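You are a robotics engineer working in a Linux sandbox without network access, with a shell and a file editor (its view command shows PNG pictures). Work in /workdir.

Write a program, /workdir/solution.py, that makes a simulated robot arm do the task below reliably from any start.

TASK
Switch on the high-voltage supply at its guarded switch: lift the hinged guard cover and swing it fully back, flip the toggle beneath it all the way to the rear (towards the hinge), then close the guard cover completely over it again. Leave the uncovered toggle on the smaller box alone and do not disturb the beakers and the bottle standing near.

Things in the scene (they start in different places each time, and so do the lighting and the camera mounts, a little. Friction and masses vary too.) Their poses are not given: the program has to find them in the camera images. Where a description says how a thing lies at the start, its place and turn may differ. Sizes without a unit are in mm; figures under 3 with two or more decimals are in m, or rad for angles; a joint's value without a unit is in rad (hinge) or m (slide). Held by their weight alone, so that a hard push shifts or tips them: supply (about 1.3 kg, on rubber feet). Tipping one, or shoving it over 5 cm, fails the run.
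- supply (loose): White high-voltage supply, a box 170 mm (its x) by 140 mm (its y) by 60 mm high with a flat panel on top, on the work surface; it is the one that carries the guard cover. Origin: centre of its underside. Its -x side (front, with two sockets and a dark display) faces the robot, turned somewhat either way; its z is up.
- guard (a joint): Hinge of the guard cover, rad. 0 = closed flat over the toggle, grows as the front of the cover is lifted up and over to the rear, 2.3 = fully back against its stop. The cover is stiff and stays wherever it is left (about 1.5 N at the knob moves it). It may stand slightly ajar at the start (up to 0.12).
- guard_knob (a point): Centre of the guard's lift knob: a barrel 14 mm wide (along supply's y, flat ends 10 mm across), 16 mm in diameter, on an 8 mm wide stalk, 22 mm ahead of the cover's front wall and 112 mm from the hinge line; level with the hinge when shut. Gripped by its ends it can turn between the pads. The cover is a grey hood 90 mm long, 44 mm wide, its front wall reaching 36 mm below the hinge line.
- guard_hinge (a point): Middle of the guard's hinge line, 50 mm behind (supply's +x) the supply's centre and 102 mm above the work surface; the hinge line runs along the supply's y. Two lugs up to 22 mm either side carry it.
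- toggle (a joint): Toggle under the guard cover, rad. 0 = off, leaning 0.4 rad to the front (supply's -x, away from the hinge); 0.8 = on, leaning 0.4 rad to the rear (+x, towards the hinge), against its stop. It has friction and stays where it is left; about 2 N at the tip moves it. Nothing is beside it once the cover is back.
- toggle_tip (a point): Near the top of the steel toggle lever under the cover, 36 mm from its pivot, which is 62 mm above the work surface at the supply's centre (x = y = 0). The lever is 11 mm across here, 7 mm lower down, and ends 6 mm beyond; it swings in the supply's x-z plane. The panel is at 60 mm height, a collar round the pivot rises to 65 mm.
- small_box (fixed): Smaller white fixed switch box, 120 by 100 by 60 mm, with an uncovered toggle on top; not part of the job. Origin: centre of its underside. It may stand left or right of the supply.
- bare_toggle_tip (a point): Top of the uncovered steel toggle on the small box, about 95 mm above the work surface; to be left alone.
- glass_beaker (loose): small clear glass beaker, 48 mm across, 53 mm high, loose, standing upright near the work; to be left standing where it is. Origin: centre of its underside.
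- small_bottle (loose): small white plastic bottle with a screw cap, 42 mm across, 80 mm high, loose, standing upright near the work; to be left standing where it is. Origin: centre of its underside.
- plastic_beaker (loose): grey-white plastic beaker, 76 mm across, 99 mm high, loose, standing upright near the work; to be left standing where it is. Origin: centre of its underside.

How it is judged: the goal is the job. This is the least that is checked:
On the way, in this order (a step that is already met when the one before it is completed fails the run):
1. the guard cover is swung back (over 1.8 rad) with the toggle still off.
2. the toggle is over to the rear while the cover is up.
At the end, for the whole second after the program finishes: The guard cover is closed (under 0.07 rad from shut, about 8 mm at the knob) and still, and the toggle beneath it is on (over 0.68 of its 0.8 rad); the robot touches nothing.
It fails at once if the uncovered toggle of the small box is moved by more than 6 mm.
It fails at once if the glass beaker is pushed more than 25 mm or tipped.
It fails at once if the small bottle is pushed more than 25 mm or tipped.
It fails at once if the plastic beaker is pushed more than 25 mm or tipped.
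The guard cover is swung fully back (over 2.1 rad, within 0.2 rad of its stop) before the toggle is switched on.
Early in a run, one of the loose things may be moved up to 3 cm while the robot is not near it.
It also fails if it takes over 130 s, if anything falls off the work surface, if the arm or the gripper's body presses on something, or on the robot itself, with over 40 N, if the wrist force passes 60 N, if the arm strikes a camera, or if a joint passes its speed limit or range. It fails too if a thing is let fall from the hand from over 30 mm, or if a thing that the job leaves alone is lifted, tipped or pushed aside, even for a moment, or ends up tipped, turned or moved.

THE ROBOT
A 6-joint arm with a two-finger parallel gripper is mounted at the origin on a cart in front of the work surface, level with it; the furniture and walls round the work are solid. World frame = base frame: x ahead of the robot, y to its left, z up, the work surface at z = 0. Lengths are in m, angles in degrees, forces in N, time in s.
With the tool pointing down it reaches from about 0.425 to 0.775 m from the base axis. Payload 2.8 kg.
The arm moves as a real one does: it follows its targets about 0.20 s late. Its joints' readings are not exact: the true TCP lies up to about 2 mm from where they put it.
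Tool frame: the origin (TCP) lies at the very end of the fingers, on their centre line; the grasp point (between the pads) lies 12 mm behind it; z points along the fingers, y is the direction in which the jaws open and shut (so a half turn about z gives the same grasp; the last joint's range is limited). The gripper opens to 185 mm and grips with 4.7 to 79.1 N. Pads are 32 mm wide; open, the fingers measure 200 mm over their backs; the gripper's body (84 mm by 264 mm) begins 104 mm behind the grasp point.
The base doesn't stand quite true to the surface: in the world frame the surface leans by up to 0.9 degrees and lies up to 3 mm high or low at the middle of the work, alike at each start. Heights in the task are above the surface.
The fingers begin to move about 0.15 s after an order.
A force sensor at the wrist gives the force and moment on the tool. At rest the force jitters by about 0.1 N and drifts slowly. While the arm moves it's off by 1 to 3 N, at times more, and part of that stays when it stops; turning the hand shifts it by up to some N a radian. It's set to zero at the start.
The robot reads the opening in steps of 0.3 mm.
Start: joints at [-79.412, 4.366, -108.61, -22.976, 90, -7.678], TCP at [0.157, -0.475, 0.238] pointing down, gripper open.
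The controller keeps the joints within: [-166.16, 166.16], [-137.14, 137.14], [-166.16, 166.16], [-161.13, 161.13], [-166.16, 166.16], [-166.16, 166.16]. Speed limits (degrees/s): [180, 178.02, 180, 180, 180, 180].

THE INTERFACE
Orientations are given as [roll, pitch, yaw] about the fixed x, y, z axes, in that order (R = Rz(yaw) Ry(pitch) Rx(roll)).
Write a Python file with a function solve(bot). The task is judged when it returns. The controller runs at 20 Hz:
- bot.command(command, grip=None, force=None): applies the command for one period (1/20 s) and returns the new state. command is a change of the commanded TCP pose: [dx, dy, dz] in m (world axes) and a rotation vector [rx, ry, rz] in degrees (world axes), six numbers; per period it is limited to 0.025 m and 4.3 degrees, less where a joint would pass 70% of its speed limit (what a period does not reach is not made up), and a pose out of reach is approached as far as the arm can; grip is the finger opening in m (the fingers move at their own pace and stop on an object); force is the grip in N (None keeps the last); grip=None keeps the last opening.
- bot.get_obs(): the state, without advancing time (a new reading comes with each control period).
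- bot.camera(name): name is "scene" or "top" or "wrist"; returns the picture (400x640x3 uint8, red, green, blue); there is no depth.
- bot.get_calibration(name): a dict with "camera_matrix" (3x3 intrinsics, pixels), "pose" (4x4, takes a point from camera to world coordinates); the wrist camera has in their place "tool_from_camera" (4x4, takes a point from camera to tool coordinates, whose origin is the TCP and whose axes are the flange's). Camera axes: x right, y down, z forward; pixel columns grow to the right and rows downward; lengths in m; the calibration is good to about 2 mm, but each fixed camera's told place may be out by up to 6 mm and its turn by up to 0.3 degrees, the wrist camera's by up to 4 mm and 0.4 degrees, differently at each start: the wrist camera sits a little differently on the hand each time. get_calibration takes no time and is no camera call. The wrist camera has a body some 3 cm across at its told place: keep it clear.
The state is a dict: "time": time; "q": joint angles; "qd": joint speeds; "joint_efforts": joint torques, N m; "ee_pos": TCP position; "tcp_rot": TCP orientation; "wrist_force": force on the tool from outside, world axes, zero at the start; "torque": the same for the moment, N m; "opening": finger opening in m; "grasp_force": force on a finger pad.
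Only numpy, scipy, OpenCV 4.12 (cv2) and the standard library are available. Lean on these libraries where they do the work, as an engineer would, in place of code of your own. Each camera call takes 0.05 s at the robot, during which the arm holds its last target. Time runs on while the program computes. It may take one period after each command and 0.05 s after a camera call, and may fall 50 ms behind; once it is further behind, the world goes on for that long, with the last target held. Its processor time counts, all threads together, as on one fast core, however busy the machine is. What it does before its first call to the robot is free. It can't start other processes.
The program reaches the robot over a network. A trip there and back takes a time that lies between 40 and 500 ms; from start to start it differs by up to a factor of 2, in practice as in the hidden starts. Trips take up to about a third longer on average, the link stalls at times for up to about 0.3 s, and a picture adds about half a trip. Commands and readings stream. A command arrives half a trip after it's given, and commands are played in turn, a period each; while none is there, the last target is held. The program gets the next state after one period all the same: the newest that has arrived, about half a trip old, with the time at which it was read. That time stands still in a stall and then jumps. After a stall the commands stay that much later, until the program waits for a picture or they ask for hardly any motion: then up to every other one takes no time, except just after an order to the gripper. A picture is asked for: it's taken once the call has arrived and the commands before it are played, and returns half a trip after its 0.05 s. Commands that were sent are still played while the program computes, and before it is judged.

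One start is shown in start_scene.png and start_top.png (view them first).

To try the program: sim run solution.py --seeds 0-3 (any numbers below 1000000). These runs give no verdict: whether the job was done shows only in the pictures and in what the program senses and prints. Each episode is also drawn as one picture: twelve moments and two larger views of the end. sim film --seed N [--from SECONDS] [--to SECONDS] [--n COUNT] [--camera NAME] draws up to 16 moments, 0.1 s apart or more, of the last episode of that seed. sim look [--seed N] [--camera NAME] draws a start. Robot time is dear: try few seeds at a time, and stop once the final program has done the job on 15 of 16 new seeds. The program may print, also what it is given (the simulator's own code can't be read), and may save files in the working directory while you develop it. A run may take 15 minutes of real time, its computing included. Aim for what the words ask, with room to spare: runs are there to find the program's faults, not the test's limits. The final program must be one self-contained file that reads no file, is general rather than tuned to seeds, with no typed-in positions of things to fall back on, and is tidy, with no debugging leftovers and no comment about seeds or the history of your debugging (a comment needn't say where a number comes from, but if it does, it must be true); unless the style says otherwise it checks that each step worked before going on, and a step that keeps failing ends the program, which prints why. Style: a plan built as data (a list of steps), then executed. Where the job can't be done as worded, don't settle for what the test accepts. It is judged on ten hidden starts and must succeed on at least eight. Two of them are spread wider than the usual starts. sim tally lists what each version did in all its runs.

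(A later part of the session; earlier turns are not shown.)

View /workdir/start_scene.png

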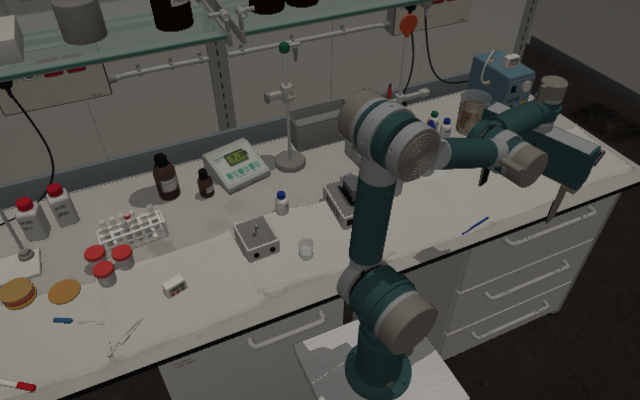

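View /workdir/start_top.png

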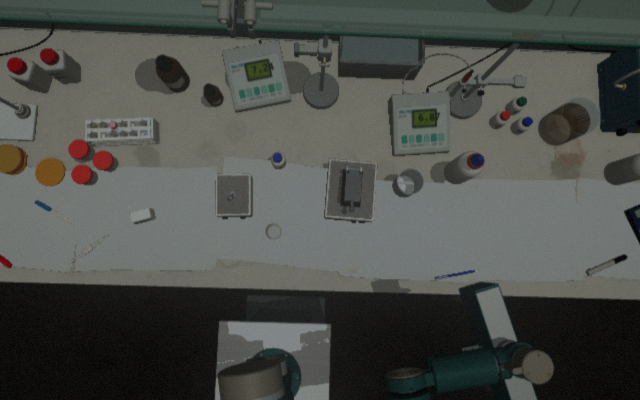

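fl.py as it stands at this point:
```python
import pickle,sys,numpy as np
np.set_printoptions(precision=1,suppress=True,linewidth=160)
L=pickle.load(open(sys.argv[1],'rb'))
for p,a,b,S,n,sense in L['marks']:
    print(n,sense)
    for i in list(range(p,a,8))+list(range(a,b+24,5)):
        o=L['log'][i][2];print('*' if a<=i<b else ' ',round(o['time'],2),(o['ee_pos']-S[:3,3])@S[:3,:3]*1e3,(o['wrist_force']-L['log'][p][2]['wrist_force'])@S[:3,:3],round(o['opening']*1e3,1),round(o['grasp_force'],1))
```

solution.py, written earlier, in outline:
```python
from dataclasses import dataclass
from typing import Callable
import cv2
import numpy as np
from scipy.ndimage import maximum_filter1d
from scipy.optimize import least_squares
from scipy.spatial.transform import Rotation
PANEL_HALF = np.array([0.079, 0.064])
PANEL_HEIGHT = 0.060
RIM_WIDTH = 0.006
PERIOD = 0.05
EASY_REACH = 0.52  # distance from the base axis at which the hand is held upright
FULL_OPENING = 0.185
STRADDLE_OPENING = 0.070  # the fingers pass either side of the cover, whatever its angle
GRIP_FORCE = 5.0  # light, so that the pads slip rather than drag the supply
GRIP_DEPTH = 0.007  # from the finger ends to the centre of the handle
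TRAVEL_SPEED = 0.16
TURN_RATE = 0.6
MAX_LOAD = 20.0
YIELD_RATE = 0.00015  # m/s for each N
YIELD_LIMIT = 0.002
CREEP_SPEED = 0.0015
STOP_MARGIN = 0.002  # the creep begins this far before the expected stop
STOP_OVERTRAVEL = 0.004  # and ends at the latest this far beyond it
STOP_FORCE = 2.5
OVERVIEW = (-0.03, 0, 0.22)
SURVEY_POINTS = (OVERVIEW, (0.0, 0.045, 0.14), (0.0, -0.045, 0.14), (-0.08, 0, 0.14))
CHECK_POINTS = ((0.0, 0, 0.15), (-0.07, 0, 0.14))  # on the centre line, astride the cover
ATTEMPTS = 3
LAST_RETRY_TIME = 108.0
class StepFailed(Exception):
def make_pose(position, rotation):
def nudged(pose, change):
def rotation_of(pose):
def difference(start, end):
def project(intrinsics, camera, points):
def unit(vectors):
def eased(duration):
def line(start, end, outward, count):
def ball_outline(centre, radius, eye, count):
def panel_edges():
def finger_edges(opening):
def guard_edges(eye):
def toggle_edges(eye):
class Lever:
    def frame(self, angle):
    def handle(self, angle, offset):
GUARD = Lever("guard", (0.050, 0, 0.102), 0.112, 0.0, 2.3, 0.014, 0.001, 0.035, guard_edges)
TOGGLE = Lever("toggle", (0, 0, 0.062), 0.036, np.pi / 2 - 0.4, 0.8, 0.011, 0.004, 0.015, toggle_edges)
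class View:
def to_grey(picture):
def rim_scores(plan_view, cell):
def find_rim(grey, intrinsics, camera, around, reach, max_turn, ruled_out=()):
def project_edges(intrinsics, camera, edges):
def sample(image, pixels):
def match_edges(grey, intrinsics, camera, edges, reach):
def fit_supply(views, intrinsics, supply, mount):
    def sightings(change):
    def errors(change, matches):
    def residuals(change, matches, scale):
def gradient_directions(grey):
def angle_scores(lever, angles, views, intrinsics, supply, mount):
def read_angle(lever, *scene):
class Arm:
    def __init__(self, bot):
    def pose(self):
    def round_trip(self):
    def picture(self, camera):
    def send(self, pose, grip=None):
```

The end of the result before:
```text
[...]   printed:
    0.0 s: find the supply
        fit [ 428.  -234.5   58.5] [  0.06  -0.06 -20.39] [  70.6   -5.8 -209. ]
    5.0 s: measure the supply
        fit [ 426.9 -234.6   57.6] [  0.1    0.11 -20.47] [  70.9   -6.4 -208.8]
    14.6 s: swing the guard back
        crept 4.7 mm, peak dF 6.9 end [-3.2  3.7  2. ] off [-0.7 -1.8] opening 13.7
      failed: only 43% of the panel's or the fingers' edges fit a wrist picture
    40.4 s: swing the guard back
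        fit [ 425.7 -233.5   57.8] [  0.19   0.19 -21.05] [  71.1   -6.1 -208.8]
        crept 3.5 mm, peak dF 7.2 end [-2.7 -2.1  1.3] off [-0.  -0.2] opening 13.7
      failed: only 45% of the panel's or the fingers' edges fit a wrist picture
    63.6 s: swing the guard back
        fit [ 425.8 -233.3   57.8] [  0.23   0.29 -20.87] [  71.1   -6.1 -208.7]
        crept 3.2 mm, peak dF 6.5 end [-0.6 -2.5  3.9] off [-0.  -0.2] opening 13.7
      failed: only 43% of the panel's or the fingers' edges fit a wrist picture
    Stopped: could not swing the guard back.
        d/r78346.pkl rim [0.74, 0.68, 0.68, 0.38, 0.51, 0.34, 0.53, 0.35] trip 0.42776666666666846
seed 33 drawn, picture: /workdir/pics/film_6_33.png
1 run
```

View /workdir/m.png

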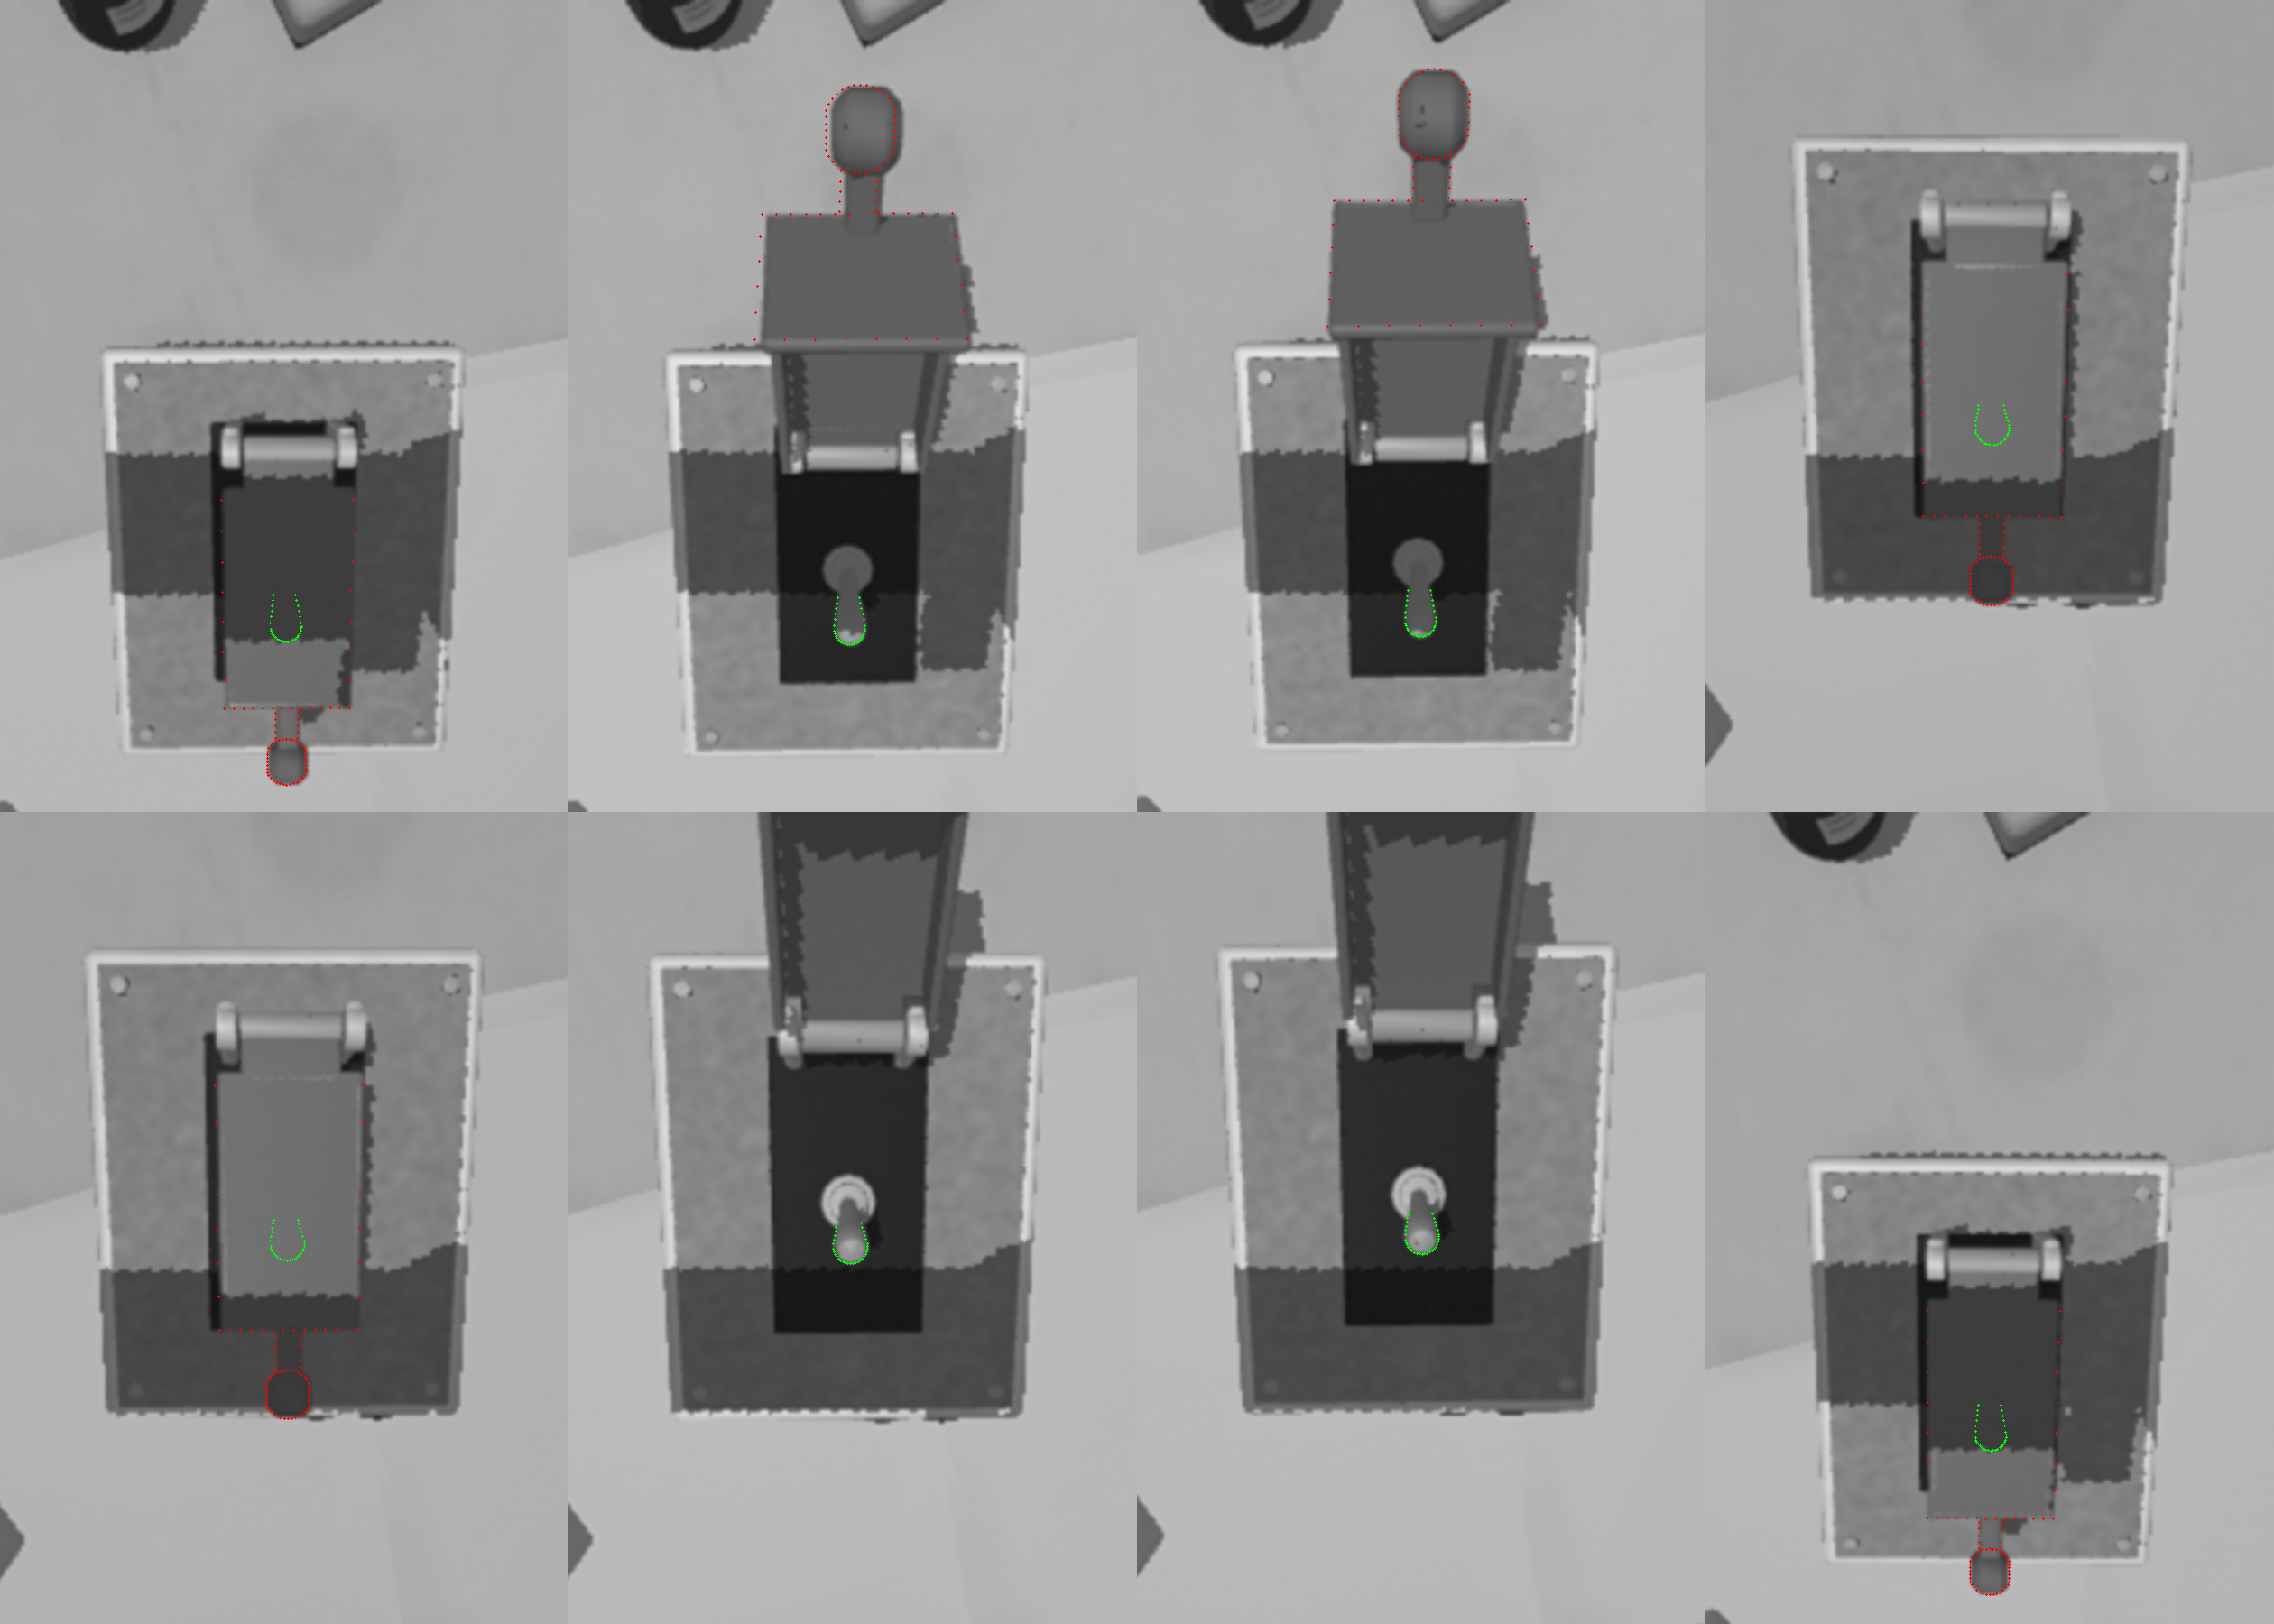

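```bash
cd /workdir; cat > dbg.py <<'E'
from solution import *
import pickle
np.set_printoptions(precision=1,suppress=True,linewidth=160)
cols=[]
for f,k in(('d/r37356.pkl',2),('d/r78346.pkl',2),('d/r78346.pkl',4)):
    L=pickle.load(open(f,'rb'));vs,K,S0,X=L['fits'][k][:4];V=[View(*v) for v in vs]
    Sp=L['fits'][k-1][4];S=L['fits'][3][4]
    print('rough-prev',(S0-Sp)[:3,3]*1e3,np.degrees(difference(Sp,S0)[1]))
    try: S2,_=fit_supply(V,K,Sp,X);print('from prev ok',(S2-Sp)[:3,3]*1e3)
    except StepFailed as e: print(e)
    row=[]
    for v in V:
        b=cv2.cvtColor(v.grey.astype(np.uint8),cv2.COLOR_GRAY2BGR)
        for T,E,c in((np.linalg.inv(S0)@v.tool@X,panel_edges(),(0,0,255)),(np.linalg.inv(S)@v.tool@X,panel_edges(),(0,255,0)),(X,finger_edges(v.opening),(255,0,0))):
            for u in project(K,T,E[:,:3]): cv2.circle(b,tuple(np.int32(u+.5)),0,c,-1)
        row.append(b)
    cols.append(np.vstack(row))
cv2.imwrite('m.png',np.hstack(cols))
E
python3 dbg.py
```

View /workdir/m.png

```text
rough-prev [23.  -7.  -0.1] [-0.  0. -0.]
from prev ok [-1.6  0.5  0. ]
rough-prev [-37.5  14.    0.1] [0. 0. 0.]
from prev ok [-1.3  1.2  0. ]
rough-prev [-37.3  14.4   0.1] [0. 0. 0.]
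from prev ok [-0.1  0.3 -0. ]
```

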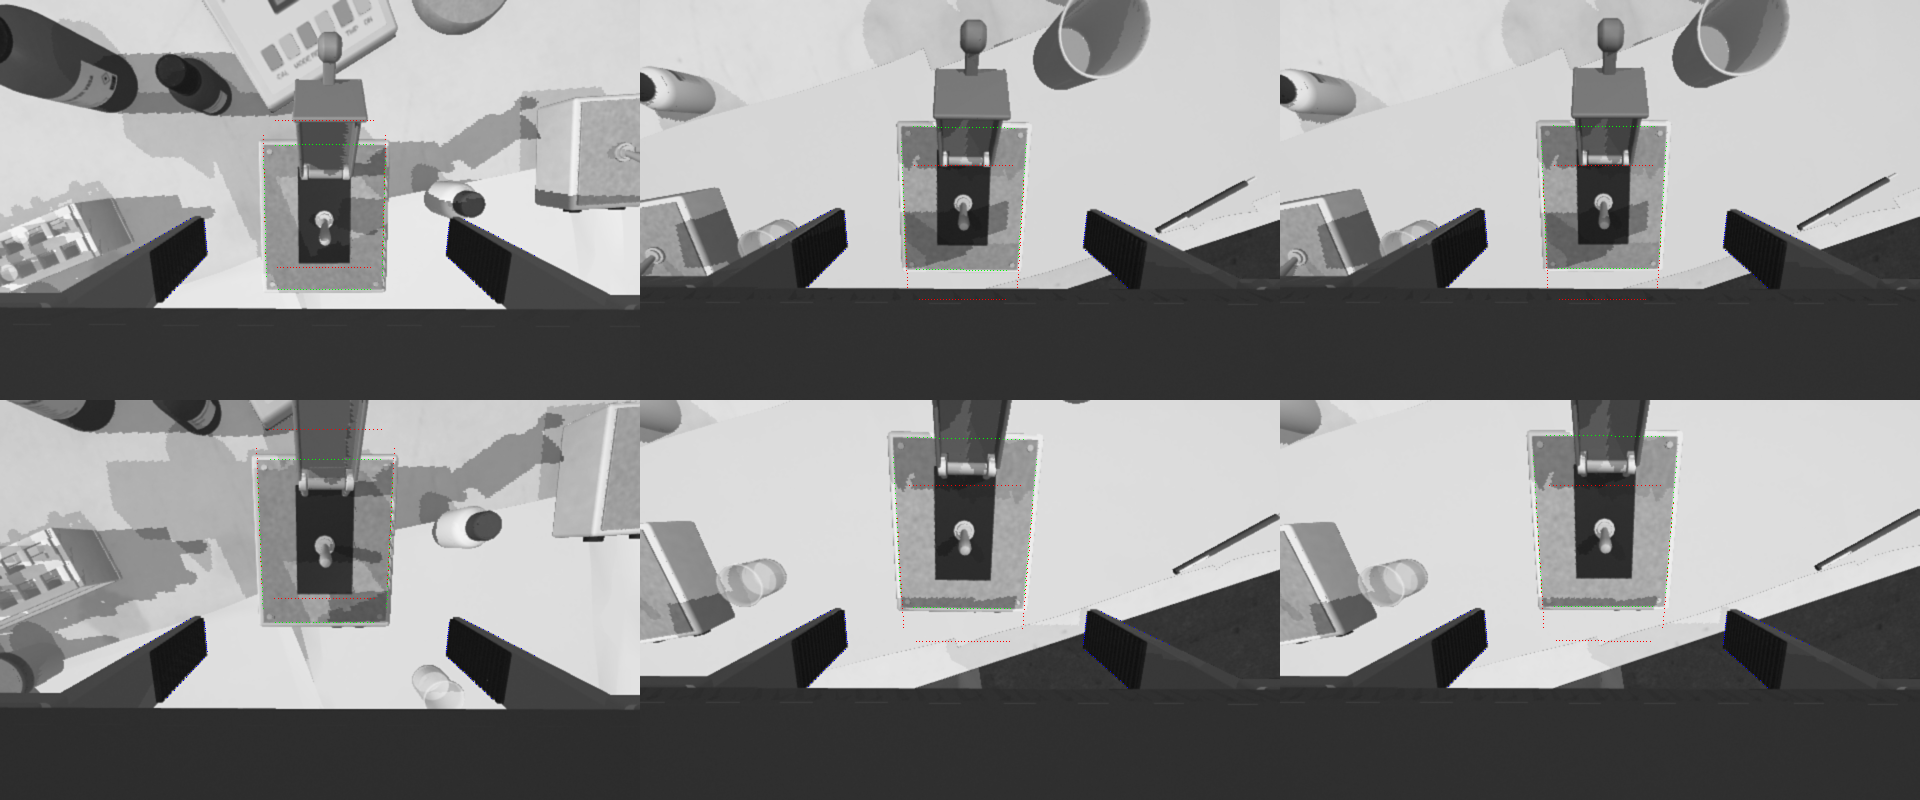

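```bash
cd /workdir; python3 fl.py d/r78346.pkl | head -52; python3 fl.py d/r37356.pkl > t.txt; head -50 t.txt; tail -52 t.txt
```

```bash
cd /workdir; sed -n '/^class Job/,$p' solution.py; sim tally
```

```text
guard 1
  18.52 [-63.7  -0.1  95.9] [0. 0. 0.] 69.9 0.0
  18.92 [-63.9   0.   95.8] [-0.   0.2 -0.2] 69.9 0.0
  19.32 [-63.9   0.   95.8] [ 0.  0. -0.] 31.2 0.0
  19.71 [-63.9   0.   95.8] [-0.   0.1 -0. ] 22.2 0.0
  20.1 [-63.9   0.   95.8] [-0.2  0.1 -0.1] 21.5 0.0
  20.52 [-63.9   0.   95.8] [-0.   0.3 -0.1] 15.0 0.1
  20.93 [-63.9  -0.4  95.9] [ 0.8 -1.9 -1.1] 13.7 5.0
  21.3 [-63.9  -0.4  95.9] [ 0.8 -1.9 -1.2] 13.7 5.0
  21.73 [-63.9  -0.4  96. ] [-0.7 -1.6 -1.1] 13.7 5.0
  22.12 [-64.8  -0.1  98.5] [ 5.6 -1.3 -1.5] 13.7 5.0
  22.52 [-64.5  -0.1 104.9] [ 4.9 -0.8 -1.8] 13.7 5.0
  22.93 [-63.   -0.2 114.6] [-4.4 -0.2 -1.1] 13.7 5.0
  23.32 [-59.4  -0.4 127.3] [-5.9  0.8  0.2] 13.7 5.0
  23.69 [-53.3  -0.5 141.7] [-5.2  0.8  0.5] 13.7 5.0
  24.1 [-43.1  -0.6 158.8] [-1.2 -1.1 -0.7] 13.7 5.0
  24.52 [-29.7  -0.6 175. ] [ 2.5 -2.5 -4.7] 13.7 5.0
  24.93 [-12.4  -0.4 189.7] [-3.9  0.1  3.3] 13.7 5.0
  25.3 [  6.   -0.6 198.6] [-4.1 -0.1  5.1] 13.7 5.0
  25.72 [ 27.5  -0.7 204.6] [-2.7 -1.   4.3] 13.7 5.0
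  26.1 [ 47.3  -0.8 206.6] [-1.  -2.1  1.9] 13.7 5.0
  26.52 [ 67.5  -0.8 204.9] [-0.9 -3.4  4.1] 13.7 5.0
  26.92 [ 84.8  -0.7 200.7] [-0.3 -4.4  2.6] 13.7 5.0
  27.32 [ 99.3  -0.8 194.9] [-0.9 -3.6  0.8] 13.7 5.0
  27.69 [109.3  -1.  189.5] [-1.6 -3.6  0.5] 13.7 5.0
  28.12 [117.4  -1.1 184.1] [-1.7 -2.4 -0.5] 13.7 5.0
* 28.27 [119.3  -1.2 182.7] [-1.6 -1.5 -0.2] 13.7 5.0
* 28.52 [121.5  -1.3 181. ] [-1.6 -1.  -0.3] 13.7 5.0
* 28.77 [122.5  -1.3 180.2] [-1.6 -0.  -0.4] 13.7 5.0
* 29.02 [122.7  -1.3 180. ] [-1.7  0.3 -0.3] 13.7 5.0
* 29.25 [122.7  -1.3 180. ] [-1.7  0.4 -0.3] 13.7 5.0
* 29.52 [122.7  -1.3 180. ] [-1.7  0.4 -0.2] 13.7 5.0
* 29.77 [122.8  -1.3 180. ] [-1.7  0.4 -0.3] 13.7 5.0
* 29.99 [123.   -1.4 179.8] [-1.2  0.9 -0. ] 13.7 5.0
* 30.26 [123.3  -1.4 179.5] [-1.2  1.4  0.3] 13.7 5.0
* 30.52 [123.6  -1.5 179.3] [-0.8  2.3  0.8] 13.7 5.0
* 30.76 [123.9  -1.5 179. ] [-1.   2.7  0.5] 13.7 5.0
* 31.02 [124.2  -1.6 178.8] [-1.4  3.3 -0.1] 13.7 5.0
* 31.27 [124.5  -1.6 178.5] [-1.7  3.7  0. ] 13.7 5.0
* 31.52 [124.8  -1.7 178.3] [-1.5  3.8 -0.3] 13.7 5.0
* 31.77 [125.   -1.8 178.1] [-1.5  3.7 -0. ] 13.7 5.0
* 32.02 [125.3  -1.8 177.8] [-1.3  3.8  0.1] 13.7 5.0
  32.27 [125.6  -1.9 177.7] [-3.9  3.4  2.6] 13.7 5.0
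  32.52 [126.   -2.  177.6] [-3.4  3.7  3.9] 13.7 5.0
  32.77 [126.3  -2.1 177.4] [-3.1  4.1  5.4] 13.7 5.0
  32.99 [126.2  -2.2 176.7] [-0.4  0.1 -0.2] 38.7 0.0
  33.27 [126.2  -2.2 176.7] [-0.4  0.1 -0.2] 69.6 0.0
guard 1
  49.3 [124.   -0.  178.6] [0. 0. 0.] 69.9 0.0
  49.7 [124.1  -0.  178.5] [ 0.  -0.1 -0. ] 69.9 0.0
  50.09 [124.1  -0.  178.5] [-0.  -0.  -0.1] 28.4 0.0
  50.46 [124.1  -0.  178.5] [ 0.  -0.   0.1] 22.2 0.0
guard 1
  19.95 [-62.2   0.2 104.8] [0. 0. 0.] 69.9 0.0
  20.32 [-62.3   0.  104.7] [-0.1 -0.2 -0.1] 69.9 0.0
  20.72 [-62.3  -0.  104.7] [-0.2 -0.2  0.2] 28.4 0.0
  21.14 [-62.3  -0.  104.7] [-0.2 -0.2  0.1] 22.2 0.0
  21.53 [-62.3  -0.  104.7] [-0.1  0.   0.2] 20.3 0.0
  21.95 [-62.3  -0.1 104.7] [-0.7 -1.3  0.3] 13.7 5.0
  22.34 [-62.3  -0.1 104.7] [-1.2 -0.9  0.5] 13.7 5.0
  22.74 [-62.3  -0.1 104.7] [-1.2 -0.9  0.5] 13.7 5.0
  23.14 [-62.4  -0.2 105.4] [ 6.3  1.5 -1.9] 13.7 5.0
  23.53 [-64.2  -1.3 107.5] [ 5.1  1.7 -1.8] 13.7 5.0
  23.93 [-62.6  -0.8 115.5] [-5.5 -3.1 -0.6] 13.7 5.0
  24.35 [-59.1  -0.3 127.4] [-5.  -3.7 -0.1] 13.7 5.0
  24.75 [-53.5  -0.3 141.4] [-5.2 -3.9  0.2] 13.7 5.0
  25.14 [-44.7  -0.3 156.6] [-4.8 -3.9  0.7] 13.7 5.0
  25.54 [-32.   -0.4 172.4] [-3.1 -3.3  0.4] 13.7 5.0
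  25.95 [-13.9  -0.6 188.8] [-2.7 -2.1  0.2] 13.7 5.0
  26.35 [  4.9  -0.5 198.6] [-4.8 -1.9  7.1] 13.7 5.0
  26.75 [ 26.3  -0.6 205.2] [-2.7 -1.2  5.3] 13.7 5.0
  27.15 [ 48.3  -0.7 208. ] [-1.7 -0.4  5.6] 13.7 5.0
  27.51 [ 66.9  -0.7 207.2] [-0.5  0.4  5.7] 13.7 5.0
  27.95 [ 87.1  -0.7 202.9] [0.4 1.3 5. ] 13.7 5.0
  28.34 [101.8  -0.8 197.3] [0.4 1.9 2.6] 13.7 5.0
  28.71 [112.6  -0.7 191.9] [-1.   1.  -0.2] 13.7 5.0
  29.14 [121.2  -0.7 186.6] [-0.8  1.9  0.8] 13.7 5.0
* 29.35 [123.8  -0.7 184.6] [-0.1  1.9  1.6] 13.7 5.0
* 29.57 [125.7  -0.7 183.1] [1.  2.1 2.7] 13.7 5.0
* 29.83 [126.7  -0.7 182.3] [2.  2.4 3.7] 13.7 5.0
* 30.1 [126.8  -0.8 182.2] [2.4 2.4 4.4] 13.7 5.0
* 30.32 [126.8  -0.8 182.1] [3.  2.5 5.1] 13.7 5.0
* 30.56 [126.8  -0.7 182.2] [3.3 2.6 5.4] 13.7 5.0
* 30.83 [126.9  -0.7 182. ] [3.  2.2 5.3] 13.7 5.0
* 31.07 [127.2  -0.8 181.7] [3.7 2.6 5.6] 13.7 5.0
* 31.35 [127.5  -0.8 181.5] [3.6 2.6 5.5] 13.7 5.0
* 31.59 [127.8  -0.8 181.3] [3.7 2.7 5.7] 13.7 5.0
* 31.84 [128.1  -0.7 181. ] [3.7 2.5 5.6] 13.7 5.0
* 32.1 [128.3  -0.7 180.7] [3.8 2.5 5.8] 13.7 5.0
* 32.33 [128.6  -0.8 180.5] [3.9 2.4 5.8] 13.7 5.0
* 32.59 [128.9  -0.8 180.2] [3.3 2.4 6.2] 13.7 5.0
  32.83 [129.1  -0.7 180.1] [-0.3  1.4  7.8] 13.7 5.0
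  33.07 [129.4  -0.7 180. ] [-2.   1.2  8.6] 13.7 5.0
  33.34 [129.4  -1.  179. ] [-0.  -0.3  0.1] 16.8 0.0
  33.59 [129.   -1.6 177. ] [ 0.  -0.1  0.4] 60.5 0.0
  33.84 [129.   -1.6 177.1] [-0.  -0.1  0.4] 69.9 0.0
guard 1
  49.16 [126.5   0.1 179. ] [0. 0. 0.] 69.9 0.0
  49.58 [126.5   0.1 178.8] [ 0.1  0.1 -0.1] 69.9 0.0
  49.98 [126.6  -0.  178.8] [ 0.1 -0.  -0. ] 24.6 0.0
  50.37 [126.7  -0.3 178.8] [ 0.1 -0.  -0. ] 22.2 0.0
  50.77 [126.7  -0.3 178.8] [ 0.1  0.2 -0.1] 20.0 0.0
  93.89 [10.9 -0.  87.4] [1.  1.9 8. ] 10.6 5.0
  94.11 [10.7 -0.4 86.2] [ 0.1 -0.   0.3] 23.7 0.0
  94.39 [11.2 -0.2 86.1] [ 0.2 -0.2 -0.3] 68.3 0.0
  94.65 [11.9  0.1 86.8] [ 0.2 -0.1 -0.2] 69.9 0.0
guard -1
  103.96 [126.6   0.1 178.9] [0. 0. 0.] 69.9 0.0
  104.35 [126.6  -0.  178.7] [-0.2  0.1 -0. ] 69.9 0.0
  104.77 [126.7  -0.  178.7] [-0.2  0.1 -0.1] 24.6 0.0
  105.15 [126.7  -0.  178.7] [-0.1  0.1  0.1] 22.2 0.0
  105.55 [126.7   0.  178.7] [-0.1  0.   0.1] 20.0 0.0
  105.96 [126.7  -0.1 178.7] [-0.4 -0.4  0.1] 13.7 5.0
  106.36 [126.7  -0.1 178.7] [-0.6 -0.4 -0. ] 13.7 5.0
  106.76 [126.7  -0.1 178.7] [-0.6 -0.1 -0. ] 13.7 5.0
  107.17 [126.6  -0.1 178.6] [1.6 0.3 3.1] 13.7 5.0
  107.57 [122.8  -0.2 181.8] [ 0.3  0.6 -1.8] 13.7 5.0
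  107.96 [116.4  -0.2 186.8] [-2.1  1.6 -5.3] 13.7 5.0
  108.36 [106.9  -0.7 193.2] [-1.3  1.6 -5.4] 13.7 5.0
  108.77 [ 93.3  -0.9 199.6] [ 0.8  0.8 -1.4] 13.7 5.0
  109.17 [ 76.8  -0.5 204.4] [ 1.5 -2.1  0.9] 13.7 5.0
  109.57 [ 57.3  -0.2 206.6] [ 1.9 -3.9  3.2] 13.7 5.0
  109.96 [ 36.4   0.1 205.4] [ 0.5 -4.8  4.1] 13.7 5.0
  110.36 [ 14.7   0.1 200.2] [ 0.3 -3.3  1.7] 13.7 5.0
  110.76 [ -5.7   0.  191.5] [ 2.1 -0.7 -2.6] 13.7 5.0
  111.14 [-23.5  -0.2 179.6] [ 2.   2.7 -1.6] 13.7 5.0
  111.57 [-37.9  -0.1 165.1] [0.3 4.5 0.6] 13.7 5.0
  111.94 [-47.7  -0.  151.2] [-3.1  3.9  3.1] 13.7 5.0
  112.35 [-55.5   0.  134.4] [-3.8  3.9  1.7] 13.7 5.0
  112.72 [-59.5   0.  121.4] [-3.1  3.7  1.3] 13.7 5.0
  113.17 [-61.7   0.  109.3] [-2.9  3.7  1.2] 13.7 5.0
  113.53 [-62.4   0.1 102.3] [-1.7  2.6  0.7] 13.7 5.0
* 113.66 [-62.5   0.1 100.5] [-1.2  2.3  0.6] 13.7 5.0
* 113.91 [-62.7   0.2  98.2] [-0.   1.1  0.6] 13.7 5.0
* 114.17 [-62.7   0.2  97.2] [1.  0.2 0.7] 13.7 5.0
* 114.41 [-62.7   0.2  97.1] [ 1.8 -0.5  0.6] 13.7 5.0
* 114.66 [-62.8   0.3  97.1] [ 2.9 -1.5  0.5] 13.7 5.0
* 114.88 [-62.8   0.3  97. ] [ 3.  -2.1  0.5] 13.7 5.0
* 115.12 [-62.8   0.4  96.9] [ 3.  -2.8  0.7] 13.7 5.0
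* 115.4 [-62.8   0.3  96.5] [ 4.2 -2.7  0.7] 13.7 5.0
* 115.67 [-62.8   0.3  96.1] [ 4.2 -2.7  0.5] 13.7 5.0
* 115.91 [-62.9   0.4  95.7] [ 4.2 -3.   0.7] 13.7 5.0
* 116.16 [-62.9   0.4  95.3] [ 4.1 -2.7  0.6] 13.7 5.0
* 116.4 [-62.9   0.3  94.9] [ 4.  -2.4  0.7] 13.7 5.0
* 116.67 [-62.9   0.4  94.6] [ 4.5 -3.6  0.6] 13.7 5.0
* 116.9 [-62.9   0.4  94.2] [ 4.2 -3.6  0.6] 13.7 5.0
* 117.15 [-62.9   0.4  93.8] [ 4.1 -3.6  0.7] 13.7 5.0
* 117.41 [-63.    0.4  93.4] [ 4.  -3.5  0.7] 13.7 5.0
* 117.67 [-63.    0.4  93.1] [ 3.1 -3.9  2.1] 13.7 5.0
  117.9 [-62.8   0.4  92.9] [ 0.5 -4.8  5.6] 13.7 5.0
  118.17 [-62.8   0.5  92.8] [-1.7 -6.6  8.8] 13.7 5.0
  118.42 [-63.5   1.5  92.2] [-0.2  0.5 -0.4] 18.1 0.0
  118.67 [-64.4   2.1  91.2] [-0.1  0.2 -0.1] 62.1 0.0
  118.91 [-64.2   1.6  91.1] [-0.2  0.3  0. ] 69.9 0.0
```

```text
class Job:
    """What is known about the supply, and the actions and checks that the plan is made of."""

    def __init__(self, bot):
        self.arm = Arm(bot)
        self.top = {key: np.array(value) for key, value in bot.get_calibration("top").items()}
        wrist = bot.get_calibration("wrist")
        self.intrinsics = np.array(wrist["camera_matrix"])
        self.mount = np.array(wrist["tool_from_camera"])
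        self.supply = None
        self.false_finds = []
        self.views = []
        self.angles = {}

    def hand_pose(self, point):
        """Hand at a point of the supply's frame, with the jaws along its y.

        Far out the hand leans so that the wrist stays back from shelves and stands;
        close in it leans the other way, so that the arm does not fold onto itself.
        """
        position = (self.supply @ [*point, 1])[:3]
        stretch = np.hypot(*position[:2]) - EASY_REACH
        lean = np.clip(8.3 * stretch * abs(stretch), -0.25, 0.65)
        return make_pose(position, rotation_of(self.supply) * Rotation.from_euler("xy", [np.pi, -lean]))

    def grip_pose(self, lever, angle, offset=(0, 0)):
        return nudged(self.hand_pose(lever.handle(angle, offset)), [-lever.pad_offset, 0, GRIP_DEPTH, 0, 0, 0])

    def find_supply(self):
        """Find the supply from above, go there and find it again with the wrist camera."""
        within_reach = make_pose((EASY_REACH, 0, 0), Rotation.identity())
        score, rough = find_rim(self.arm.picture("top"), self.top["camera_matrix"], self.top["pose"],
                                within_reach, 0.38, 0.95, self.false_finds)
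        if score < 0.3 or not 0.33 < np.hypot(*rough[:2, 3]) < 0.78:
            self.false_finds.append(rough)
            raise StepFailed("the top camera shows no supply within reach")
        self.supply = rough
        self.arm.swing(self.hand_pose(OVERVIEW))
        view = self.arm.view()
        score, closer = find_rim(view.grey, self.intrinsics, view.tool @ self.mount, rough, 0.07, 0.35)
        if score < 0.4:
            self.false_finds.append(rough)
            raise StepFailed("what the top camera found is not the supply")
        self.supply, self.mount = fit_supply([view], self.intrinsics, closer, self.mount)

    def inspect(self, viewpoints=CHECK_POINTS):
        """Take fresh close views, nearest first, and measure the supply's pose in them."""
        poses = sorted(map(self.hand_pose, viewpoints),
                       key=lambda pose: np.linalg.norm(pose[:3, 3] - self.arm.target[:3, 3]))
        views = []
        for pose in poses:
            self.arm.move(pose)
            views.append(self.arm.view())
        _, rough = find_rim(views[0].grey, self.intrinsics, views[0].tool @ self.mount, self.supply, 0.04, 0.2)
        self.supply, self.mount = fit_supply(views, self.intrinsics, rough, self.mount)
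        self.views, self.angles = views, {}

    def angle(self, lever):
        """The lever's angle as seen since the supply was last touched."""
        if not self.views:
            self.inspect()
        if lever not in self.angles:
            self.angles[lever] = read_angle(lever, self.views, self.intrinsics, self.supply, self.mount)
        return self.angles[lever]

    def turn(self, lever, stop):
        """Pinch the lever's handle, lead it to the stop at the given angle and let go."""
        arm = self.arm
        start = np.clip(self.angle(lever), 0, lever.travel)
        sense = 1 if stop > 0 else -1
        near = stop - sense * STOP_MARGIN / lever.radius
        arm.set_opening(STRADDLE_OPENING)
        arm.move(self.grip_pose(lever, start))
        arm.settle()
        unloaded = arm.hold(0.15)
        arm.pinch(lever.handle_width)
        if not arm.holds(lever.handle_width):
            raise StepFailed(f"the fingers missed the {lever.name}")
        offset = self.lead(lever, start, near, unloaded)
        self.ease_to_stop(lever, near, sense, offset)
        arm.set_opening(STRADDLE_OPENING)
        self.views = []

    def lead(self, lever, start, end, unloaded):
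        """Lead the handle along its arc, giving way to forces across it; returns the offset so gained."""
        offset = np.zeros(2)
        for angle in start + (end - start) * eased(abs(end - start) * lever.radius / lever.speed):
            force = self.arm.load_since(unloaded) @ (self.supply @ lever.frame(angle))[:3, :2]
            offset = np.clip(offset + YIELD_RATE * PERIOD * force, -YIELD_LIMIT, YIELD_LIMIT)
            self.arm.send(self.grip_pose(lever, angle, offset))
        return offset

    def ease_to_stop(self, lever, start, sense, offset):
        """Creep on along the arc until the stop pushes back."""
        arm = self.arm
        onward = sense * (self.supply @ lever.frame(start))[:3, 2]
        arm.hold(arm.round_trip() + 0.2)
        before = arm.hold(0.2)
        for distance in np.arange(0, STOP_MARGIN + STOP_OVERTRAVEL, CREEP_SPEED * PERIOD):
            arm.send(self.grip_pose(lever, start + sense * distance / lever.radius, offset))
            if -arm.load_since(before) @ onward > STOP_FORCE:
                return

    def check(self, lever, low, high):
        angle = self.angle(lever)
        print(f"  the {lever.name} is at {angle:.3f} rad")
        if not low <= angle <= high:
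            raise StepFailed(f"the {lever.name} is at {angle:.2f} rad, not within {low} to {high}")

    def withdraw(self):
        """Let go and lift the hand clear of the supply."""
        self.arm.set_opening(STRADDLE_OPENING)
        self.arm.move(self.hand_pose(OVERVIEW))
        self.arm.settle()

    def recover(self):
        """After a failure: let go, take up the arm's real pose and forget what was seen."""
        self.arm.send(self.arm.target, grip=STRADDLE_OPENING)
        self.arm.hold(self.arm.round_trip() + 0.6)
        self.arm.target = self.arm.pose()
        self.views = []


@dataclass(frozen=True)
class Step:
    name: str
    action: Callable
    arguments: tuple = ()
    expected: tuple = ()  # (lever, lowest angle, highest angle), to be seen after the action


GUARD_BACK = (GUARD, 2.22, 2.4)
GUARD_SHUT = (GUARD, -0.1, 0.03)
TOGGLE_ON = (TOGGLE, 0.74, 1.0)

PLAN = [
    Step("find the supply", Job.find_supply),
    Step("measure the supply", Job.inspect, (SURVEY_POINTS,)),
    Step("swing the guard back", Job.turn, (GUARD, GUARD.travel), (GUARD_BACK,)),
    Step("switch the toggle on", Job.turn, (TOGGLE, TOGGLE.travel), (TOGGLE_ON,)),
    Step("close the guard", Job.turn, (GUARD, 0.0), (GUARD_SHUT,)),
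    Step("withdraw", Job.withdraw),
]


def execute(job, step):
    """Do a step and check it, with a few attempts; returns whether it worked."""
    for _ in range(ATTEMPTS):
        print(f"{job.arm.state['time']:.1f} s: {step.name}")
        try:
            step.action(job, *step.arguments)
            for expectation in step.expected:
                job.check(*expectation)
            return True
        except StepFailed as failure:
            print(f"  failed: {failure}")
            job.recover()
        if job.arm.state["time"] > LAST_RETRY_TIME:
            print("  no time is left for another attempt")
            break
    return False


def solve(bot):
    job = Job(bot)
    for step in PLAN:
        if not execute(job, step):
            print(f"Stopped: could not {step.name}.")
            return
    print("Done: the supply is on and its guard is closed.")
version 1, probe.py: 1 runs, on seeds 0; peak wrist force 0 N, highest fall 0 mm, largest shift of a thing to be left alone 0 mm
version 2, probe.py: 2 runs, on seeds 0-1; peak wrist force 2 N, highest fall 0 mm, largest shift of a thing to be left alone 0 mm
version 3, dev.py: 1 runs, on seeds 0; peak wrist force 12 N, highest fall 0 mm, largest shift of a thing to be left alone 0 mm
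version 4, dev.py: 2 runs, on seeds 23,33; peak wrist force 13 N, highest fall 0 mm, largest shift of a thing to be left alone 0 mm
The program as it stands hasn't run.
```

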